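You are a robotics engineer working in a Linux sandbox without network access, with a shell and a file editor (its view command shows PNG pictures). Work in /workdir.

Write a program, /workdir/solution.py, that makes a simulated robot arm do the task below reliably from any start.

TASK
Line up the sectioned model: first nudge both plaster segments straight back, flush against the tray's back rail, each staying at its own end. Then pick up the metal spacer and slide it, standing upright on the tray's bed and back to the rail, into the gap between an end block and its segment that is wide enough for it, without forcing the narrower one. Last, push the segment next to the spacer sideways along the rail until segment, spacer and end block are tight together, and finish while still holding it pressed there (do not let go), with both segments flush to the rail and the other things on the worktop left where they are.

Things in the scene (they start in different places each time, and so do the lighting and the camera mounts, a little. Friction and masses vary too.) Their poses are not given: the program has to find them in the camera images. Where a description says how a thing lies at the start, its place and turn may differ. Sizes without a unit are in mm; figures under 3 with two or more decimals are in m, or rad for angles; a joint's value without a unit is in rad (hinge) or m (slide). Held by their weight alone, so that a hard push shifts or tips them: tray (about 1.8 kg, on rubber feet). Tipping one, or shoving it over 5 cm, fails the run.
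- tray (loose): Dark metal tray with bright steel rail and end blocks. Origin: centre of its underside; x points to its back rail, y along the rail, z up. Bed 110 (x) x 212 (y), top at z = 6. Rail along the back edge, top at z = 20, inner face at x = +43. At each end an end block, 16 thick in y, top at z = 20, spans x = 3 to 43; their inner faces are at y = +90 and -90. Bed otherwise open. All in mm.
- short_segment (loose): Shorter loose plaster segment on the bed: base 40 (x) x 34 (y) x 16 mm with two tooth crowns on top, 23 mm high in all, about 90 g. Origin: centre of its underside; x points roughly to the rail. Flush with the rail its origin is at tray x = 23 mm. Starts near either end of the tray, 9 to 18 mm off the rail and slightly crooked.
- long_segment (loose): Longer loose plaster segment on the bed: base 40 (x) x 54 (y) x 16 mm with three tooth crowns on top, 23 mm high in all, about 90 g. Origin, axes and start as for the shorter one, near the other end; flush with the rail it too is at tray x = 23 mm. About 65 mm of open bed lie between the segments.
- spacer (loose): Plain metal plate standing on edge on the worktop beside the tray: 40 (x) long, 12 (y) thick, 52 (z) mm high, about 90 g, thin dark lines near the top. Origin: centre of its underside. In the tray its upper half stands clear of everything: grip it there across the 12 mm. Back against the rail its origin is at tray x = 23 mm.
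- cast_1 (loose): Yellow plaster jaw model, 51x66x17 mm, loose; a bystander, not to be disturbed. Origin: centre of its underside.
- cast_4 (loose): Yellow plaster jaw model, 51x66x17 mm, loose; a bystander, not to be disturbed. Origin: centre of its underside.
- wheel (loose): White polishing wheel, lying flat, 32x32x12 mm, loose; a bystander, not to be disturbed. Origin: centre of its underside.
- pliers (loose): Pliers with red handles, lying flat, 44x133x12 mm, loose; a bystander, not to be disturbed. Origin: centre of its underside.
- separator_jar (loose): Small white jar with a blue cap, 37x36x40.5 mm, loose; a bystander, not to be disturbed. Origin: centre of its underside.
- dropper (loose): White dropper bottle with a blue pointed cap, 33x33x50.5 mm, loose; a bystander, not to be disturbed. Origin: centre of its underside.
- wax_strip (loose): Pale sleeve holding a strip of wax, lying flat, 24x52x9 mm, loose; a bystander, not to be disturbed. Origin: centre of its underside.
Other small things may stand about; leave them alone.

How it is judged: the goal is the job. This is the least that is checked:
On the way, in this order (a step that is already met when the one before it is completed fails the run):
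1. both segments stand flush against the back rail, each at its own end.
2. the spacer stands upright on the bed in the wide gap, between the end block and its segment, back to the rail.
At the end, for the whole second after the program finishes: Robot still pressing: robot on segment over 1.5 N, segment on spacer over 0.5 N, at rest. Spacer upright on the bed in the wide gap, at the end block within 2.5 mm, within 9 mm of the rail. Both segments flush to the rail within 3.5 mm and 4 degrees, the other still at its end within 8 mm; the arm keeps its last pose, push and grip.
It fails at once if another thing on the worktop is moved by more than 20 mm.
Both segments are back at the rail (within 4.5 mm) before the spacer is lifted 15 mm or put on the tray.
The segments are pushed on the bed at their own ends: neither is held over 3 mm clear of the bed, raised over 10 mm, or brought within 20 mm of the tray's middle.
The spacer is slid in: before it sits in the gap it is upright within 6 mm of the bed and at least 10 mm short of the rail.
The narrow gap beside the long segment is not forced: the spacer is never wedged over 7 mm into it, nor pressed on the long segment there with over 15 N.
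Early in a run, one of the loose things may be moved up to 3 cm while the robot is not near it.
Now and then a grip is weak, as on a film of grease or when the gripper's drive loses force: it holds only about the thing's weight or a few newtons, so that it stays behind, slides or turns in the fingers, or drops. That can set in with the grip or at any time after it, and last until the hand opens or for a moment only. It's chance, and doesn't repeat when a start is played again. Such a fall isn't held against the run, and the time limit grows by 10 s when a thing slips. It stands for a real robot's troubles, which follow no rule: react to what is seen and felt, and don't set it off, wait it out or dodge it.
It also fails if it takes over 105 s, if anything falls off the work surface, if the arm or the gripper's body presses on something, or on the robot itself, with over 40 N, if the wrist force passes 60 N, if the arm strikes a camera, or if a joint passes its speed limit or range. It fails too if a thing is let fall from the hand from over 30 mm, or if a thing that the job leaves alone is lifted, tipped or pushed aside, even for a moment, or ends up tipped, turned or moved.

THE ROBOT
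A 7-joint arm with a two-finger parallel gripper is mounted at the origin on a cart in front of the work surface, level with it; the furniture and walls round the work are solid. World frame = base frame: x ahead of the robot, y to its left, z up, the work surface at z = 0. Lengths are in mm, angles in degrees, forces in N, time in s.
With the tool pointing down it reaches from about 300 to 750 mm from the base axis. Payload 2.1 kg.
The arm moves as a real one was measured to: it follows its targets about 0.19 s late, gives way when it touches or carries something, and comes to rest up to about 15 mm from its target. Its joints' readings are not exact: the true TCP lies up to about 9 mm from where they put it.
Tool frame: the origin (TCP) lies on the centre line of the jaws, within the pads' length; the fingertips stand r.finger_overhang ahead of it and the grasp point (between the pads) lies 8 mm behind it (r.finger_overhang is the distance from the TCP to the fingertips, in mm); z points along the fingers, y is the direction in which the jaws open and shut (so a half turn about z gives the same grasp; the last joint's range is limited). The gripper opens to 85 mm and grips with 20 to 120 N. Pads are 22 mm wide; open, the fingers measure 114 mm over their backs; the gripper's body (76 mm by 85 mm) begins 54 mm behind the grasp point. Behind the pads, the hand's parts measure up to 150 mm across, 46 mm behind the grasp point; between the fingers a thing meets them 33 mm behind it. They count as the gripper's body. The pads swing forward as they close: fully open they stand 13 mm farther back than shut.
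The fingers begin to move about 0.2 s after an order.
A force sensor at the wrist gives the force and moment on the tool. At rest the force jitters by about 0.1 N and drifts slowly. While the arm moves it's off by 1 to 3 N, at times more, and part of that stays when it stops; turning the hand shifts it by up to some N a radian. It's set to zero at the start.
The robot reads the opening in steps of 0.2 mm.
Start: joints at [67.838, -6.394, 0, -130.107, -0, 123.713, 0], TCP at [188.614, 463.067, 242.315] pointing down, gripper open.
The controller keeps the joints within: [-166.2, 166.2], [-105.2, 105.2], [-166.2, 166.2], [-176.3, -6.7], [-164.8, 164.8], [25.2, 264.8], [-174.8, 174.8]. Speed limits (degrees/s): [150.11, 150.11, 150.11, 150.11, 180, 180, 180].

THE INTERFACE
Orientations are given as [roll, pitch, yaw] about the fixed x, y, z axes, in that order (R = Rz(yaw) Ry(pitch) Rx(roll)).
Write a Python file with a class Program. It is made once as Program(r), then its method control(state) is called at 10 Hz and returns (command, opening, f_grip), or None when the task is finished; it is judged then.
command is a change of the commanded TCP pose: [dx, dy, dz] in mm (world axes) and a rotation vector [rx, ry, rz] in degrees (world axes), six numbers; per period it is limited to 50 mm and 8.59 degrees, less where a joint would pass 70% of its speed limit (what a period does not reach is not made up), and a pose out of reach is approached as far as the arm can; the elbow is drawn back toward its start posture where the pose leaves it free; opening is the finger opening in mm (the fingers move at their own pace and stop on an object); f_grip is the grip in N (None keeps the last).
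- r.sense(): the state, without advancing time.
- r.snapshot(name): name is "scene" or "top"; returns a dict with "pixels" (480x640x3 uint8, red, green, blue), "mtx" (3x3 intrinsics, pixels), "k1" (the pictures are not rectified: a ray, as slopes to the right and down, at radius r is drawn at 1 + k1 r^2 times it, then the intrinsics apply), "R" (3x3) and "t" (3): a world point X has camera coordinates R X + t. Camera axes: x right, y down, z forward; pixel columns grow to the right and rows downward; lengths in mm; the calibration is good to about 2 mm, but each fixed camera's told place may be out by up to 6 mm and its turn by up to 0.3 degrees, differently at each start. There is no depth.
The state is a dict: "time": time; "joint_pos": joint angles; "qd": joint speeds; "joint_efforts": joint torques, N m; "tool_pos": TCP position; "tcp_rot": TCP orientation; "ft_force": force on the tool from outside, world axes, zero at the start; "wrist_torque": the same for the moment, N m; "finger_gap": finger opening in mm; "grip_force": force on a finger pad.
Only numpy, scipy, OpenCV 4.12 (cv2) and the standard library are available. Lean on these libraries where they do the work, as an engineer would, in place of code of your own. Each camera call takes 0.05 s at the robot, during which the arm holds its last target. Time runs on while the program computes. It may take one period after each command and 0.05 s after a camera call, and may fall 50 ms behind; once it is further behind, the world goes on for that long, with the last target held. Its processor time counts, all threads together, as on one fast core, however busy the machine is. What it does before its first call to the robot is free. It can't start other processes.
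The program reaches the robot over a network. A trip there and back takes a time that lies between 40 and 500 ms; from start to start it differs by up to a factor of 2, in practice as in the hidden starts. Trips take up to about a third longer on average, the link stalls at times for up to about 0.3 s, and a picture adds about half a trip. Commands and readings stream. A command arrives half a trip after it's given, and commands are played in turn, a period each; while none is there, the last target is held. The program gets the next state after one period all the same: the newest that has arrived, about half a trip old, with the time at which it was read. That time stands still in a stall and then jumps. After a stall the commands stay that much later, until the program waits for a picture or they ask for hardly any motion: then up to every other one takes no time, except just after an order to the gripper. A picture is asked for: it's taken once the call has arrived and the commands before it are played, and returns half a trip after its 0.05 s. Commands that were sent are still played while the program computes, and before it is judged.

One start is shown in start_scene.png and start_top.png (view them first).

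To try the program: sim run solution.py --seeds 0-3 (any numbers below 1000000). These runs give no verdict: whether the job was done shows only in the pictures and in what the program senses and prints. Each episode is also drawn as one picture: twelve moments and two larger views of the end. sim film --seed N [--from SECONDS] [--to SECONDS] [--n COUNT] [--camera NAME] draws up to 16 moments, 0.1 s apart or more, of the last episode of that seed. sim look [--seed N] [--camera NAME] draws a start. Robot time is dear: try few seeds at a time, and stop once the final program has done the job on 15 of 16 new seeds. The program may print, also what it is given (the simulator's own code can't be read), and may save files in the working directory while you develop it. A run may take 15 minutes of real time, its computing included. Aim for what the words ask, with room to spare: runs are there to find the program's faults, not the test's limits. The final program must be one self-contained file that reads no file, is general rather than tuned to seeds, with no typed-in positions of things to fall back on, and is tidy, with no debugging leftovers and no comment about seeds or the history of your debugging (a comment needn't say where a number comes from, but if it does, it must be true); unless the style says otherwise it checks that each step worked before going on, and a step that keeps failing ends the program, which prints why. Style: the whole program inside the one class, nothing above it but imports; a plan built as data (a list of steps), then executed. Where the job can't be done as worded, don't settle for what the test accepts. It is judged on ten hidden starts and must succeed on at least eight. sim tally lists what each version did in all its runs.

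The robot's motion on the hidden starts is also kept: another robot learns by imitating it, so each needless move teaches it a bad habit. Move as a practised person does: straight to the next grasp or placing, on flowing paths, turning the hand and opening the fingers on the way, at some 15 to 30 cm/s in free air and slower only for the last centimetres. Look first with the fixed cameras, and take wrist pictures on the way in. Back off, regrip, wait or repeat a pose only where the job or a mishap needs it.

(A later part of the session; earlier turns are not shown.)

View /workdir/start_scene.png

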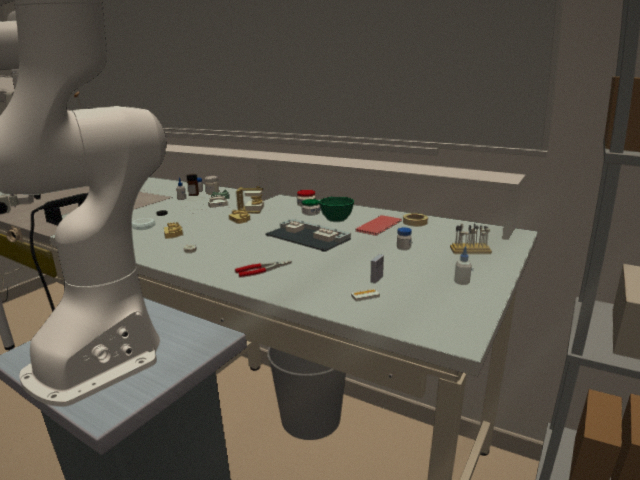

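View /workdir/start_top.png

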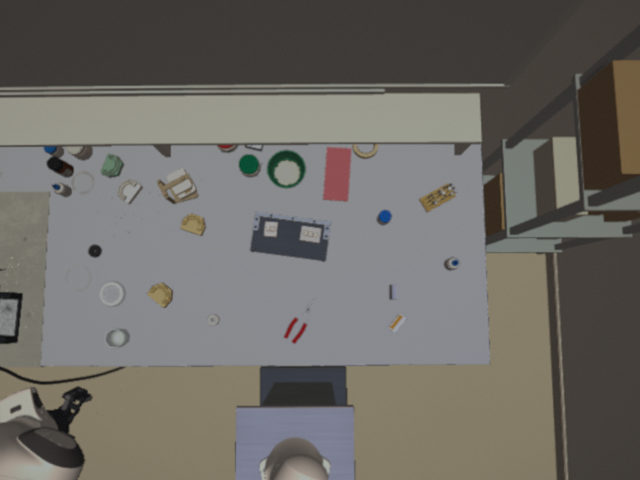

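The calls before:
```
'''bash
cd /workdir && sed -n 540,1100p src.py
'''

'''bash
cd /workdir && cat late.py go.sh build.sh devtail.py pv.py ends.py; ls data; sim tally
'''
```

```text

    def friction_lead(self):
        """How far the command must lead the goal for the joints' springs to overcome friction and sag."""
        goal = self.goal.copy()
        goal[:3, 3] /= 1000
        jacobian = self.kinematics(self.joints, self.tool_length)[1]
        elbow_swing = (np.eye(7) - np.linalg.pinv(jacobian) @ jacobian)[2]
        joints = self.joints - self.ELBOW_RETURN * self.joints[2] * elbow_swing
        for _ in range(2):
            pose, jacobian = self.kinematics(joints, self.tool_length)
            joints = joints + np.linalg.pinv(jacobian) @ self.twist(pose, goal)
        self.sliding = np.clip(self.sliding + np.degrees(joints - self.joints) / 0.04, -1, 1)
        self.joints = joints
        flange = self.kinematics(joints, 0)[1]
        stiffness = np.diag(self.JOINT_STIFFNESS) + flange.T * self.FLANGE_STIFFNESS @ flange
        lead = jacobian @ np.linalg.solve(stiffness, self.JOINT_FRICTION * self.sliding - self.JOINT_SAG)
        return lead * (1000, 1000, 1000, 1, 1, 1)

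    def learn_trim(self):
        """On slow, steady stretches, take out the error across the path, which the link's delay does not affect."""
        points = np.array([pose[:3, 3] for pose in self.trail])
        legs = np.diff(points, axis=0)
        lengths = np.linalg.norm(legs, axis=1)
        if len(legs) <= self.delay or lengths.min() < 1 or lengths.max() > 8:
            return
        here = self.state['tool_pos']
        share = np.clip(((here - points[:-1]) * legs).sum(1) / lengths ** 2, 0, 1)
        misses = points[:-1] + share[:, None] * legs - here
        nearest = np.linalg.norm(misses, axis=1).argmin()
        along = legs[nearest] / lengths[nearest]
        error = misses[nearest] - along * (along @ misses[nearest])
        self.trim = np.clip(self.trim + 0.4 / self.delay * np.clip(error, -2, 2), -5, 5)

    def steer(self):
        """This period's command toward the goal."""
        self.trail = (self.trail + [self.goal])[-self.delay - 2:]
        lead = self.friction_lead()
        wanted = self.frame(*(self.goal[:3, 3] + lead[:3] + self.trim), 0)
        wanted[:3, :3] = Rotation.from_rotvec(lead[3:]).as_matrix() @ self.goal[:3, :3]
        step = self.twist(self.sent, wanted)
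        self.sent = wanted
        return [*step[:3], *np.degrees(step[3:])], self.opening, self.GRIP_FORCE

    def relax(self):
        """Take the place where the hand has come to rest as the goal."""
        self.goal = self.tool()
        self.trail = [self.goal]

    def hold(self, periods):
        for _ in range(periods):
            yield self.steer()

    def move(self, *path, until=None, opening=None):
        """Flow through (pose, speed) waypoints; `opening` is (mm, waypoint to order it at).

        Gives False if `until` cuts it short, which is asked only once the readings show this move.
        """
        poses = [self.goal] + [pose for pose, _ in path]
        times = [0.0]
        for start, (end, speed) in zip(poses, path):
            leg = self.twist(start, end)
            times.append(times[-1] + max(np.linalg.norm(leg[:3]) / speed,
                                         np.degrees(np.linalg.norm(leg[3:])) / self.TURN_RATE, 0.01))
        turn = Slerp(times, Rotation.from_matrix([pose[:3, :3] for pose in poses]))
        points = np.array([pose[:3, 3] for pose in poses])
        for now in np.arange(self.PERIOD, times[-1] + self.BLEND + self.PERIOD, self.PERIOD):
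            if until is not None and now > self.delay * self.PERIOD and until():
                return False
            window = np.clip(now - np.linspace(0, self.BLEND, 12), 0, times[-1])
            self.goal = self.frame(*(np.interp(window, times, axis).mean() for axis in points.T), 0)
            self.goal[:3, :3] = turn(min(window.mean(), times[-1])).as_matrix()
            if opening is not None and window.mean() >= times[opening[1]]:
                self.opening = opening[0]
            self.learn_trim()
            yield self.steer()
        return True

    def press(self, limit, direction, force):
        """Creep on until stopped with `force`; False if the hand gets to the pose `limit` instead.

        The goal never leads the hand by more than the arm gives way at that force, so the link's
        delay cannot build up a push that would shift the tray.
        """
        lead = self.GIVE * force + 1
        for count in range(60):
            felt = -self.force() @ direction
            track = [state['tool_pos'] @ direction for state in self.recent(0.25)]
            still = len(track) > 1 and np.ptp(track) < 0.4
            advance = track[-1] + lead - self.goal[:3, 3] @ direction
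            if felt >= force and still and (advance < 2.5 or felt > force + 2):
                return True
            if track[-1] > limit[:3, 3] @ direction:
                return False
            if still and count > self.delay:
                lead = min(lead + 0.3, 14)
            self.goal = self.frame(*(direction * np.clip(advance, -2 if felt > force + 1 else 0, 2.5)), 0) @ self.goal
            yield self.steer()
        return False

    def jaws(self, opening):
        """Order an opening and wait until the fingers are there or have stopped on something."""
        self.opening = opening
        before = self.state['finger_gap']
        for _ in range(20):
            yield self.steer()
            gaps = [state['finger_gap'] for state in self.recent(0.15)]
            if abs(gaps[-1] - opening) < 2 or (len(gaps) > 1 and np.ptp(gaps) < 0.5 and abs(gaps[-1] - before) > 2):
                return

    def recent(self, seconds):
        return [state for state in self.history if state['time'] >= self.state['time'] - seconds]

    # ------------------------------------------------------------------ pictures

    def picture(self, name):
        """Take a picture with the arm at rest; 'hidden' marks the pixels that the arm covers."""
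        cam = dict(self.r.snapshot(name), name=name)
        self.state = self.r.sense()
        self.history = [self.state]
        self.rest_force = self.state['ft_force']
        self.note('picture', name, self.tool()[:3, 3] - self.goal[:3, 3], self.trim)
        self.relax()
        cam['time'] = self.state['time']
        cam['grey'] = cam['pixels'].mean(2, dtype=np.float32)
        hand = self.tool() if self.offset is None else self.hand()
        arm = self.region(cam, self.hand_boxes(cam, hand), 5).astype(np.uint8)
        links = self.links(np.radians(self.state['joint_pos']))
        side_plate, above_hand = self.apply(links[4], (0, 0.042, 0)), self.apply(links[6], (0, 0, -0.107))
        spine = list(1000 * np.array([links[2, :3, 3], links[3, :3, 3], side_plate, links[4, :3, 3], above_hand]))
        spine.append(self.apply(hand, (0, 0, -135)))
        for a, b in zip(spine, spine[1:]):
            depth = min(cam['R'][2] @ a, cam['R'][2] @ b) + cam['t'][2]
            cv2.line(arm, *self.project(cam, [a, b]).astype(int).tolist(), 1, int(160 * cam['mtx'][0, 0] / depth))
        cam['hidden'] = arm > 0
        return cam

    def remember(self, top, scene):
        """Keep how the scene looks without the arm and the spacer."""
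        for cam in (top, self.view_of_spacer(scene)):
            grey = np.where(cam['hidden'], self.backdrop.get(cam['name'], cam['grey']), cam['grey'])
            spacer = self.region(cam, self.spacer_boxes(self.spacer), 3).astype(np.uint8)
            self.backdrop[cam['name']] = cv2.inpaint(grey.round().astype(np.uint8), spacer, 2, cv2.INPAINT_TELEA)

    def remember_tray(self, top, scene):
        """Bring the tray's part of that up to date, leaving out wherever the spacer may have got to."""
        around = [self.box(self.spacer, (-50, -40, 0), (50, 40, self.SPACER[2]), 'spacer')]
        for cam in (top, self.shifted(scene, self.tray_shift)):
            fresh = self.region(cam, self.layout_boxes(self.layout), 4) & ~cam['hidden'] & ~self.region(cam, around, 0)
            self.backdrop[cam['name']][fresh] = cam['grey'][fresh].round()

    def view_of_spacer(self, scene):
        """The scene picture, calibrated for the spacer's place and without what stands in front of it."""
        if not self.support(self.spacer[:3, 3]):
            return self.shifted(scene, self.spacer_shift)
        view = self.shifted(scene, self.tray_shift)
        return {**view, 'hidden': view['hidden'] | self.screened(view, self.spacer)}

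    def screened(self, cam, spacer):
        """The pixels of the segments and end blocks that stand between the camera and a spacer in the gap."""
        if self.apply(np.linalg.inv(self.tray()), spacer[:3, 3])[0] < self.ENTRY_X + 15:
            return np.zeros(cam['grey'].shape, bool)
        along = self.tray()[:3, 1]
        eye = (self.eye(cam) - spacer[:3, 3]) @ along
        return self.region(cam, [box for box in self.layout_boxes(self.layout)
                                 if box[2] > 1 and (box[0].mean(0) - spacer[:3, 3]) @ along * eye > 0], 0)

    @staticmethod
    def eye(cam):
        return -cam['R'].T @ cam['t']

    @staticmethod
    def project(cam, points):
        local = np.asarray(points) @ cam['R'].T + cam['t']
        ray = local[..., :2] / local[..., 2:]
        ray = ray * (1 + cam['k1'] * (ray * ray).sum(-1, keepdims=True))
        return ray * np.diag(cam['mtx'])[:2] + cam['mtx'][:2, 2]

    @staticmethod
    def shifted(cam, shift):
        """The camera moved across its line of sight."""
        return {**cam, 't': cam['t'] + (*shift, 0)}

    def plan_view(self, cam, plane, xs, ys):
        grid = np.stack([*np.meshgrid(xs, ys, indexing='ij'), np.zeros((len(xs), len(ys)))], -1)
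        pixels = self.project(cam, self.apply(plane, grid)).astype(np.float32)
        return cv2.remap(cam['pixels'], pixels, None, cv2.INTER_LINEAR)

    # ------------------------------------------------------------------ box models and their fit

    def box(self, pose, low, high, paint, layer=2):
        """A box is (corners, paint of each face, layer); a higher layer is drawn over a lower one."""
        corners = self.apply(pose, low + self.CORNERS * np.subtract(high, low))
        return corners, [(paint, face) for face in range(6)], layer

    def layout_boxes(self, layout):
        tray = self.frame(*layout['tray'][:2], 0, layout['tray'][2])
        boxes = [self.box(tray, (-55, -106, 1.3), (55, 106, 6), 'bed', 0),
                 self.box(tray, (43, -105, 6), (55, 105, 20), 'steel', 1),
                 self.box(tray, (3, 90, 6), (43, 106, 20), 'steel'),
                 self.box(tray, (3, -106, 6), (43, -90, 20), 'steel')]
        for x, y in ((12, 98), (34, 98), (12, -98), (34, -98)):
            boxes.append(self.box(tray, (x - 2.3, y - 2.3, 20), (x + 2.3, y + 2.3, 22), 'screw', 3))
        for name, width in self.WIDTH.items():
            x, y, yaw = layout[name]
            pose = tray @ self.frame(x, y, self.BED_Z, yaw)
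            boxes += [self.box(pose, (-20, -width / 2, 1.6), (20, width / 2, 16), 'plaster'),
                      self.box(pose, (-6.5, 6 - width / 2, 16), (7, width / 2 - 6, 23), 'crown', 3)]
        return boxes

    def spacer_boxes(self, pose):
        return [self.box(pose, self.SPACER * (-0.5, -0.5, 0), self.SPACER * (0.5, 0.5, 1), 'spacer', 6)]

    def hand_boxes(self, cam, pose):
        half = self.state['finger_gap'] / 2
        swing = 57.5 - np.sqrt(57.5 ** 2 - (half - 5.8) ** 2)  # the pads draw back on an arc as they open
        boxes = []
        for turn in (0, 180):
            finger = pose @ self.frame(0, 0, self.r.finger_overhang, turn)
            near = finger[:3, 1] @ cam['R'][2] < 0
            for part, sections in enumerate(self.FINGER):
                height, inner, outer, width, follow = sections[1 - self.CORNERS[:, 2].astype(int)].T
                corners = np.c_[width * (2 * self.CORNERS[:, 0] - 1),
                                np.where(self.CORNERS[:, 1], outer, inner) + follow * half,
                                -height - follow * swing - 3 * follow * (1 - follow) * half]
                paints = ['pad' if part == 0 and face < 2 else 'hand' for face in range(6)]
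                boxes.append((self.apply(finger, corners), paints, 4 + 3 * near + (part == 0)))
        return boxes

    def render(self, cam, boxes, pixels):
        """The share of the background (first row) and of each paint in each pixel, with blurred edges."""
        corners = np.array([box[0] for box in boxes])
        quads = self.project(cam, corners)[:, self.FACES]
        sides = np.roll(quads, -1, 2) - quads
        facing = sides[:, :, 0, 0] * sides[:, :, 1, 1] < sides[:, :, 0, 1] * sides[:, :, 1, 0]
        sides, quads = sides[facing], quads[facing]
        normals = sides[..., ::-1] * (1, -1) / (np.linalg.norm(sides, axis=-1, keepdims=True) + 1e-9)
        lines = np.concatenate([normals, -(normals * quads).sum(-1, keepdims=True)], -1)
        inside = np.tanh((lines * 0.85 / self.BLUR[cam['name']]).astype(np.float32) @ pixels)
        cover = np.maximum(inside[:, 0] + inside[:, 2], 0) * np.maximum(inside[:, 1] + inside[:, 3], 0) / 4
        owner, face = np.nonzero(facing)
        clear = np.ones(pixels.shape[1], np.float32)
        shares = {}
        for i in np.lexsort((corners.mean(1) @ cam['R'][2], [-box[2] for box in boxes])):
            mine = np.flatnonzero(owner == i)
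            for k in mine:
                paint = boxes[i][1][face[k]]
                shares[paint] = shares.get(paint, 0) + cover[k] * clear
            clear = clear * np.maximum(1 - cover[mine].sum(0), 0)
        return np.array([clear, *shares.values()], float)

    def region(self, cam, boxes, margin):
        mask = np.zeros(cam['grey'].shape, np.uint8)
        for box in boxes:
            cv2.fillConvexPoly(mask, cv2.convexHull(self.project(cam, box[0]).round().astype(np.int32)), 1)
        return cv2.dilate(mask, cv2.getStructuringElement(cv2.MORPH_ELLIPSE, (2 * margin + 1,) * 2)) > 0

    def samples(self, cam, mask, plain):
        """Pixels to fit to: their places, their greys and their background, plain or as remembered."""
        v, u = np.nonzero(mask)
        behind = np.full(len(u), 128.0) if plain else self.backdrop[cam['name']][v, u].astype(float)
        return np.array([u, v, np.ones_like(u)], np.float32), cam['grey'][v, u], behind

    def patch(self, cam, boxes, margin, plain=True):
        return self.samples(cam, self.region(cam, boxes, margin) & ~cam['hidden'], plain)

    def misfit(self, cam, boxes, patch):
        """Picture minus rendering; the greys of the paints are solved for, so the lighting does not matter."""
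        pixels, grey, behind = patch
        shares = self.render(cam, boxes, pixels)
        shares[0] *= behind / 128
        return grey - np.linalg.solve(shares @ shares.T + 1e-3 * np.eye(len(shares)), shares @ grey) @ shares

    def explained(self, cam, boxes, margin=3, plain=True):
        """The share of the picture's contrast round the boxes that they account for."""
        patch = self.patch(cam, boxes, margin, plain)
        if len(patch[1]) < 30:
            return 0.0
        return 1 - (self.misfit(cam, boxes, patch).var() + 2) / ((patch[1] - patch[2]).var() + 2)

    @staticmethod
    def fit(residual, start, rounds=8):
        def jacobian(change):
            base = residual(start + change)
            return np.array([residual(start + change + step) - base for step in 0.1 * np.eye(len(start))]).T / 0.1

        result = least_squares(lambda change: residual(start + change), np.zeros(len(start)), jacobian,
                               loss='soft_l1', f_scale=6.0, x_scale=5.0, ftol=2e-3, max_nfev=rounds)
        return start + result.x

    def fit_around(self, residual, guess):
        """The best fit from a guess and from its neighbours: thin faces leave false minima about a pixel apart."""
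        fits = [self.fit(residual, guess + step) for step in ((0, 0), (0, -4), (0, 4), (-3, 0), (3, 0))]
        return min(fits, key=lambda values: np.abs(residual(values)).sum())

    def align(self, cam, boxes, shift):
        """The camera shift that makes the picture agree with the boxes."""
        for margin, solve in ((7, self.fit), (3, self.fit_around)):
            patch = self.patch(self.shifted(cam, shift), boxes, margin)
            shift = solve(lambda s: np.r_[self.misfit(self.shifted(cam, s), boxes, patch), 0.1 * s], shift)
        return shift

    # ------------------------------------------------------------------ finding the things

    def spot_layout(self, top):
        """Rough (x, y, yaw) of the tray in the world, and of the segments on the tray; None if not seen."""
        xs, ys = np.arange(250.0, 850, 2), np.arange(-450.0, 450, 2)
        view = self.plan_view(top, self.frame(0, 0, self.BED_Z, 0), xs, ys)
        light = view.max(2)
        dark = ((light < 0.75 * np.median(light)) & (np.ptp(view, axis=2) < 0.45 * light)).astype(np.uint8)
        outlines = cv2.findContours(dark, cv2.RETR_EXTERNAL, cv2.CHAIN_APPROX_SIMPLE)[0]
        errors = [np.abs(2 * np.sort(cv2.minAreaRect(outline)[1]) - (102, 210)).sum() for outline in outlines]
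        if not errors or min(errors) > 35:
            return None
        outline = outlines[np.argmin(errors)]
        corners = cv2.boxPoints(cv2.minAreaRect(outline))[:, ::-1]
        axis = min(corners[1] - corners[0], corners[2] - corners[1], key=np.linalg.norm)
        open_bed = np.argwhere(dark & cv2.drawContours(np.zeros_like(dark), [outline], 0, 1, -1)).mean(0)
        axis = axis / np.linalg.norm(axis) * np.sign((corners.mean(0) - open_bed) @ axis)
        tray = np.array([*(2 * corners.mean(0) + (xs[0], ys[0]) + 3 * axis), np.degrees(np.arctan2(axis[1], axis[0]))])

        xs, ys = np.arange(-48.0, 39), np.arange(-86.0, 87)
        light = self.plan_view(top, self.frame(*tray[:2], 22, tray[2]), xs, ys).max(2)
        plaster = cv2.morphologyEx(cv2.threshold(light, 0, 1, cv2.THRESH_OTSU)[1], cv2.MORPH_OPEN, np.ones((9, 9)))
        _, _, stats, centres = cv2.connectedComponentsWithStats(plaster)
        areas = stats[:, cv2.CC_STAT_AREA]
        largest = [i for i in 1 + np.argsort(-areas[1:]) if areas[i] > 800]
        if len(largest) < 2:
            return None
        return {'tray': tray, **{name: np.array([centres[i][1] + xs[0], centres[i][0] + ys[0], 0])
                                 for name, i in zip(('long', 'short'), largest)}}

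    def fit_layout(self, cams, layout):
        start = np.concatenate(list(layout.values()))
        patches = [self.patch(cam, self.layout_boxes(layout), 3) for cam in cams]

        def residual(values):
            boxes = self.layout_boxes(dict(zip(layout, values.reshape(-1, 3))))
            return np.concatenate([*(self.misfit(cam, boxes, patch) * (1 if cam['name'] == 'top' else 0.5)
                                     for cam, patch in zip(cams, patches)), values - start])

        return dict(zip(layout, self.fit(residual, start).reshape(-1, 3)))

    def follow_layout(self, scene):
        """The layout as it is now: measured anew, in both cameras, only if something has moved."""
        layout = self.layout
        self.note('tray explained', self.explained(scene, self.layout_boxes(layout)))
        if self.explained(scene, self.layout_boxes(layout)) < 0.9:
            patch = self.patch(scene, self.layout_boxes(layout), 12)
            tray = self.fit(lambda t: self.misfit(scene, self.layout_boxes({**self.layout, 'tray': t}), patch),
                            layout['tray'], 25)
            layout = self.fit_layout([scene], {**layout, 'tray': tray})
        layout = self.fit_layout([scene], layout)
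        moved = max(np.linalg.norm((layout[name] - self.layout[name])[:2]) for name in layout) > 3.5
        return self.fit_layout([self.picture('top'), scene], layout) if moved else self.layout

    def follow_tray(self, scene):
        """Measure the tray again, past the spacer in the hand, in case a push has shifted it."""
        held = self.region(scene, self.spacer_boxes(self.hand() @ self.held), 5)
        tray = self.fit_layout([{**scene, 'hidden': scene['hidden'] | held}], self.layout)['tray']
        self.note('tray now', tray - self.layout['tray'])
        if np.abs(tray - self.layout['tray']).max() > 1.2:
            self.layout['tray'] = tray

    def fit_spacer(self, cam, pose, plain=True):
        def moved(change):
            return pose @ self.frame(change[0], change[1], 0, change[2])

        patch = self.patch(cam, self.spacer_boxes(pose), 3, plain)
        return moved(self.fit(lambda c: np.r_[self.misfit(cam, self.spacer_boxes(moved(c)), patch), 0.3 * c],
                              np.zeros(3), 12))

    def spot_spacer(self, top, scene):
        """The small colourless mark on the worktop that both cameras see as the standing spacer, or None."""
        xs, ys = np.arange(280.0, 780, 2.5), np.arange(-520.0, 520, 2.5)
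        view = self.plan_view(top, self.frame(0, 0, 30, 0), xs, ys)
        contrast = view.astype(np.float32) - cv2.medianBlur(view, 41)
        marks = cv2.morphologyEx((np.abs(contrast).max(2) > 9).astype(np.uint8), cv2.MORPH_CLOSE, np.ones((3, 3)))
        best, found = 0.3, None
        for outline in cv2.findContours(marks, cv2.RETR_LIST, cv2.CHAIN_APPROX_NONE)[0]:
            (j, i), size, angle = cv2.minAreaRect(outline)
            if not 30 < 2.5 * max(size) < 62 or 2.5 * min(size) > 36:
                continue
            inside = cv2.drawContours(np.zeros_like(marks), [outline], 0, 1, -1) > 0
            if np.ptp(contrast[inside], axis=1).max() > 35:
                continue
            pose = self.frame(xs[0] + 2.5 * i, ys[0] + 2.5 * j, 0, (90 if size[0] > size[1] else 0) - angle)
            starts = [pose @ self.frame(0, y, 0, turn) for y in (-6, -3, 0, 3, 6) for turn in (-10, 0, 10)]
            pose = self.fit_spacer(top, max(starts, key=lambda p: self.explained(top, self.spacer_boxes(p), 4)))
            boxes = self.spacer_boxes(pose)
            score = self.explained(top, boxes)
            if score > 0.68:
                score *= self.explained(self.shifted(scene, self.align(scene, boxes, np.zeros(2))), boxes)
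                if score > best:
                    best, found = score, pose
        return found

    def spacer_in_place(self, scene):
        view = self.view_of_spacer(scene)
        seen = self.fit_spacer(view, self.spacer, plain=False)
        score = self.explained(view, self.spacer_boxes(seen), plain=False)
        self.note('spacer change', score, seen[:2, 3] - self.spacer[:2, 3], self.yaw(seen) - self.yaw(self.spacer))
        return score > 0.9 and self.alike(seen, self.spacer)

    def spot_lost_spacer(self, top, scene, near, reach):
        """The standing or lying spacer that best accounts for what is new in the pictures, or None."""
        scene = self.view_of_spacer(scene)
        change = np.abs(cv2.blur(scene['grey'] - self.backdrop['scene'], (2, 2))) > 8
        blobs = cv2.morphologyEx((change & ~scene['hidden']).astype(np.uint8), cv2.MORPH_CLOSE, np.ones((5, 5)))
        _, _, stats, centres = cv2.connectedComponentsWithStats(blobs)
        areas, eye = stats[:, cv2.CC_STAT_AREA], self.eye(scene)
        lying = self.frame(0, self.SPACER[2] / 2, self.SPACER[1] / 2, 0) @ self.tilt('x', 90)
        best, found, looked = 0.0, None, 0
        for i in 1 + np.argsort(-areas[1:]):
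            slopes = cv2.undistortPoints(centres[i], scene['mtx'], np.array([scene['k1'], 0, 0, 0])).ravel()
            ray = scene['R'].T @ (*slopes, 1)
            ground = eye + ray * (15 - eye[2]) / ray[2]
            if areas[i] < 30 or looked == 3 or np.linalg.norm(ground[:2] - near) > reach:
                continue
            looked += 1
            for rest, height in ((np.eye(4), self.SPACER[2]), (lying, self.SPACER[1])):
                middle = eye + ray * (self.support(ground) + height / 2 - eye[2]) / ray[2]
                gain, pose = self.fit_lost_spacer((top, scene), middle, rest, height)
                if gain > best and self.explained(scene, self.spacer_boxes(pose)) > 0.2:
                    best, found = gain, pose
        return found if found is None or self.upright(found) else self.top_end_by_lines(top, found)

    def fit_lost_spacer(self, cams, middle, rest, height):
        """Fit a spacer resting in a given way near `middle`; gives the contrast it accounts for, and its pose."""
        z = self.support(middle)
        around = [self.box(self.frame(*middle[:2], z, 0), (-42, -42, 0), (42, 42, height), 'spacer')]
        patches = [self.patch(cam, around, 2, plain=False) for cam in cams]

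        def pose(place):
            return self.frame(place[0], place[1], z, place[2]) @ rest

        def residual(place):
            boxes = self.spacer_boxes(pose(place))
            return np.concatenate([self.misfit(cam, boxes, patch) for cam, patch in zip(cams, patches)])

        def cost(place):
            return np.abs(residual(place)).sum()

        sight = (middle - self.eye(cams[1]))[:2]
        starts = [np.r_[middle[:2] + depth * sight / np.linalg.norm(sight), yaw]
                  for depth in (-10, 0, 10) for yaw in range(-90, 90, 20)]
        place = min((self.fit(residual, start, 15) for start in sorted(starts, key=cost)[:4]), key=cost)
        news = sum(((grey - behind) ** 2).sum() for _, grey, behind in patches)
        gain = news - (residual(place) ** 2).sum()
        self.note('lost candidate', place, z, height, gain, gain / news)
        return (gain if gain > 0.4 * news else 0.0), pose(place)

    def top_end_by_lines(self, top, lying):
        """The lying spacer's pose with its z axis toward the end that has the dark lines."""
        band = np.array([(x, 0, z) for x in (-8, -4, 0, 4, 8) for z in range(36, 45)], float)
        ends = [lying, lying @ self.frame(0, 0, self.SPACER[2], 0) @ self.tilt('y', 180)]

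        def grey(pose):
            u, v = self.project(top, self.apply(pose, band) + (0, 0, self.SPACER[1] / 2)).round().astype(int).T
            return top['grey'][v, u].mean()

        self.note('ends', [float(grey(e)) for e in ends])
        return min(ends, key=grey)

    def slipped(self, scene):
        """Measure the spacer's pose in the hand; True if it has slid or turned so far that it needs a new grip."""
        hand = self.hand()
        fingers = self.hand_boxes(scene, hand)

        def held(change):
            return self.frame(change[0], 0, change[1], 0) @ self.held @ self.tilt('y', change[2])

        def residual(change):
            return np.r_[self.misfit(scene, fingers + self.spacer_boxes(hand @ held(change)), patch), change]

        def cost(change):
            return np.log1p((residual(change) / 6) ** 2).sum()

        starts = [np.array([x, z, 0.0]) for x in (-14, -7, 0, 7) for z in (-7, 0, 7, 14, 21)]
        starts += [np.array([-0.6 * tilt, 0, tilt]) for tilt in (-25, -12, 12, 25)]
        mask = self.region(scene, [self.spacer_boxes(hand @ held(start))[0] for start in starts], 2)
        patch = self.samples(scene, mask & ~self.screened(scene, hand @ self.held), plain=False)
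        change = self.fit(residual, min(starts, key=cost), 10)
        self.note('in hand', change, cost(change), cost(np.zeros(3)))
        if np.all(np.abs(change) < (4, 3.5, 8)) or cost(change) > 0.85 * cost(np.zeros(3)):
            return False
        turned = abs(change[2]) > 8
        self.held = held(change * (1, 1, turned))
        return turned or abs(change[0]) > 11 or not -4.5 < change[1] < 8

    def calibrate(self, scene, holding=False):
        """Learn the arm's offset across the line of sight from the fingers' outline; False if they are not seen."""
        hand = self.hand()
        sight = hand[:3, 3] - self.eye(scene)
        across = np.cross(sight, (0, 0, 1))
        axes = np.array([axis / np.linalg.norm(axis) for axis in (across, np.cross(across, sight))])

        def boxes(change):
            return self.hand_boxes(scene, self.frame(*(change @ axes), 0) @ hand)

        change = np.zeros(2)
        knuckle_row = int(self.project(scene, self.apply(hand, (0, 0, -62)))[1])
        for margin, solve in ((7, self.fit), (3, self.fit_around)):
            mask = self.region(scene, boxes(change), margin)
            mask[:knuckle_row] = False
            if holding:
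                mask &= ~self.region(scene, self.spacer_boxes(hand @ self.held), 3)
            patch = self.samples(scene, mask, plain=False)
            change = solve(lambda c: self.misfit(scene, boxes(c), patch), change)
        self.note('hand seen', change, self.misfit(scene, boxes(change), patch).std(), float(patch[1].std()))
        if self.misfit(scene, boxes(change), patch).var() > 0.4 * patch[1].var():
            return False
        self.learn_offset(axes, change, (0.3 if holding else 0.5, 1.2))
        self.note('offset', self.offset_at(hand[:3, 3]))
        return True
```

```text
from cal import *
import copy
rng=np.random.default_rng(0)
for s in sys.argv[1:]:
    log,pics,notes=pickle.load(open(f'data/r{s}.pkl','rb'))
    tag=[log[p[3]][0] if p[3]<len(log) else '' for p in pics];i=tag.index('pick')
    def cam(P,j):
        P.r=Fake({'state':pics[j][2],pics[j][0]+'0':pics[j][1]});return P.picture(pics[j][0])
    P=Program(Fake({'state':pics[0][2],'top0':pics[0][1],'scene0':pics[1][1]}));list(P.survey())
    L0=copy.deepcopy(P.layout);sc=P.shifted(cam(P,2),P.tray_shift);E=[]
    if 0:
      for k in range(1):
        a=rng.uniform(0,6.28);P.layout={**L0,'tray':L0['tray']+(30*np.cos(a),30*np.sin(a),rng.uniform(-6,6))};P.r=Fake({'state':pics[3][2],'top0':pics[3][1]})
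        L=P.follow_layout(sc);E.append(max(np.abs(L[n]-L0[n]).max() for n in L))
    P.layout=L0;P.offset=pics[i][4]['offset'];top,sc=cam(P,i),cam(P,i+1);t=time.process_time()
    P.remember_tray(top,sc);ip=P.spacer_in_place(sc);f=P.spot_lost_spacer(top,sc,P.spacer[:2,3],80);tr=[n for n in notes if n[1][0]=='gripped'][0][3]['spacer']
    print(s,'tray err',np.array(E),'| in place',ip,'moved %.0f'%np.linalg.norm((tr-P.spacer)[:3,3]),None if f is None else ((f-tr)[:3,3],'%.1f'%((P.yaw(f)-P.yaw(tr)+90)%180-90),P.upright(f)),'%.2f'%(time.process_time()-t))
#!/bin/bash
cat src.py devtail.py $EXTRA > dev.py
for s in "$@"; do sim run dev.py --seeds $s | tee data/out$s.txt; mv data/run_* data/r$s.pkl 2>/dev/null; done
grep -v '^ *self\.note(' src.py > solution.py

import pickle as _pk, time as _tm
_Base = Program
class _R:
    def __init__(s, r, o): s.r, s.o, s.finger_overhang = r, o, r.finger_overhang
    def sense(s): return s.r.sense()
    def snapshot(s, n):
        c = s.r.snapshot(n); s.o._pics.append((n, dict(c), s.r.sense(), len(s.o._log), s.o.keep())); return c
class Program(_Base):
    def __init__(s, r):
        np.set_printoptions(precision=1, suppress=True, linewidth=200)
        s._log, s._pics, s._notes, s._tag = [], [], [], ''
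        s._name = '/workdir/data/run_%d.pkl' % (_tm.time() * 1e3)
        super().__init__(_R(r, s))
    def keep(s):
        import copy
        return copy.deepcopy({k: v for k, v in s.__dict__.items() if k in ('layout','spacer','held','offset','centre','tray_shift','spacer_shift','side')})
    def note(s, *a):
        if a[0] == 'STEP': s._tag = a[1]
        s._notes.append((len(s._log), a, s.state, s.keep()))
        f = lambda v: '%.2f' % v if isinstance(v, float) else {k: f(x) for k, x in v.items()} if isinstance(v, dict) else [f(x) for x in v] if isinstance(v, tuple) else str(v)
        if not str(a[0]).startswith(' '): print('%.1f' % s.state['time'], *[f(v) for v in a])
    def control(s, st):
        try: out = super().control(st)
        except Exception:
            s.dump(); raise
        s._log.append((s._tag, st, s.goal.copy(), s.sent.copy(), s.trim.copy(), out))
        if out is None: s.dump()
        return out
    def dump(s): _pk.dump((s._log, s._pics, s._notes), open(s._name, 'wb'))
    def tighten(s):
        r = yield from super().tighten()
        keep = s.goal, s.rest_force
        s.picture('scene'); s.goal, s.rest_force = keep
        s.note('final force', s.force() @ s.tray()[:3, :3])
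        return r
import pickle,sys,cv2,numpy as np
log,pics,notes=pickle.load(open(f'data/r{sys.argv[1]}.pkl','rb'))
im=[cv2.resize(np.clip(c['pixels'][170:330,230:450,::-1]*1.5,0,255).astype(np.uint8),None,fx=3,fy=3,interpolation=cv2.INTER_CUBIC) for n,c,*_ in pics[int(sys.argv[2]):int(sys.argv[3])]]
while len(im)%3:im.append(im[0]*0)
cv2.imwrite('z.png',cv2.vconcat([cv2.hconcat(im[i:i+3]) for i in range(0,len(im),3)]))
import pickle,sys,cv2,numpy as np
from solution import *
out=[]
for s in sys.argv[1:]:
    log,pics,notes=pickle.load(open(f'data/r{s}.pkl','rb'))
    for n,c,st,k,keep in pics[-2:]:
        u,v=Program.project(c,[*keep['layout']['tray'][:2],30]).astype(int)
        im=cv2.resize(np.clip(c['pixels'][v-35:v+30,u-48:u+48,::-1]*(190/np.median(c['pixels'][250:300,260:400])),0,255).astype(np.uint8),None,fx=5,fy=5,interpolation=cv2.INTER_CUBIC)
        cv2.putText(im,s,(5,20),0,.7,(0,0,255),2);out.append(im)
while len(out)%4:out.append(out[0]*0)
cv2.imwrite('e.png',cv2.vconcat([cv2.hconcat(out[i:i+4]) for i in range(0,len(out),4)]))
exp1.pkl
out0.txt
out1.txt
out10.txt
out100.txt
out101.txt
out102.txt
out103.txt
out2.txt
out20.txt
out201.txt
out204.txt
out3.txt
out307.txt
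out4.txt
out5.txt
out6.txt
out7.txt
out8.txt
out9.txt
r0.pkl
r1.pkl
r10.pkl
r100.pkl
r101.pkl
r102.pkl
r103.pkl
r2.pkl
r20.pkl
r201.pkl
r204.pkl
r3.pkl
r307.pkl
r4.pkl
r5.pkl
r6.pkl
r7.pkl
r8.pkl
r9.pkl
ra.pkl
rb.pkl
s0.pkl
s1.pkl
s10.pkl
s11.pkl
s12.pkl
s13.pkl
s14.pkl
s15.pkl
s16.pkl
s17.pkl
s18.pkl
s19.pkl
s2.pkl
s20.pkl
s21.pkl
s22.pkl
s23.pkl
s3.pkl
s4.pkl
s5.pkl
s6.pkl
s7.pkl
s8.pkl
s9.pkl
versions 1-7: 35 runs
version 8, dev.py: 1 runs, on seeds 3; peak wrist force 5 N, highest fall 15 mm, largest shift of a thing to be left alone 0 mm
version 9, dev.py: 1 runs, on seeds 4; peak wrist force 7 N, highest fall 0 mm, largest shift of a thing to be left alone 0 mm
version 10, dev.py: 1 runs, on seeds 6; peak wrist force 8 N, highest fall 0 mm, largest shift of a thing to be left alone 0 mm
version 11, dev.py: 1 runs, on seeds 9; peak wrist force 6 N, highest fall 12 mm, largest shift of a thing to be left alone 0 mm
version 12, dev.py: 1 runs, on seeds 7; peak wrist force 5 N, highest fall 0 mm, largest shift of a thing to be left alone 0 mm
version 13, solution.py: 4 runs, on seeds 100-103; peak wrist force 8 N, highest fall 0 mm, largest shift of a thing to be left alone 0 mm
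version 14, dev.py: 3 runs, on seeds 100-102; peak wrist force 8 N, highest fall 0 mm, largest shift of a thing to be left alone 0 mm
version 15, dev.py: 3 runs, on seeds 101-103; peak wrist force 5 N, highest fall 0 mm, largest shift of a thing to be left alone 0 mm
version 16, solution.py: 6 runs, on seeds 200-205; peak wrist force 6 N, highest fall 0 mm, largest shift of a thing to be left alone 0 mm
version 17, dev.py: 2 runs, on seeds 201,204; peak wrist force 6 N, highest fall 0 mm, largest shift of a thing to be left alone 0 mm
version 18, solution.py as it stands: 8 runs, on seeds 300-307; peak wrist force 34 N, highest fall 4 mm, largest shift of a thing to be left alone 0 mm
version 19, dev.py: 1 runs, on seeds 307; peak wrist force 19 N, highest fall 3 mm, largest shift of a thing to be left alone 0 mm
```

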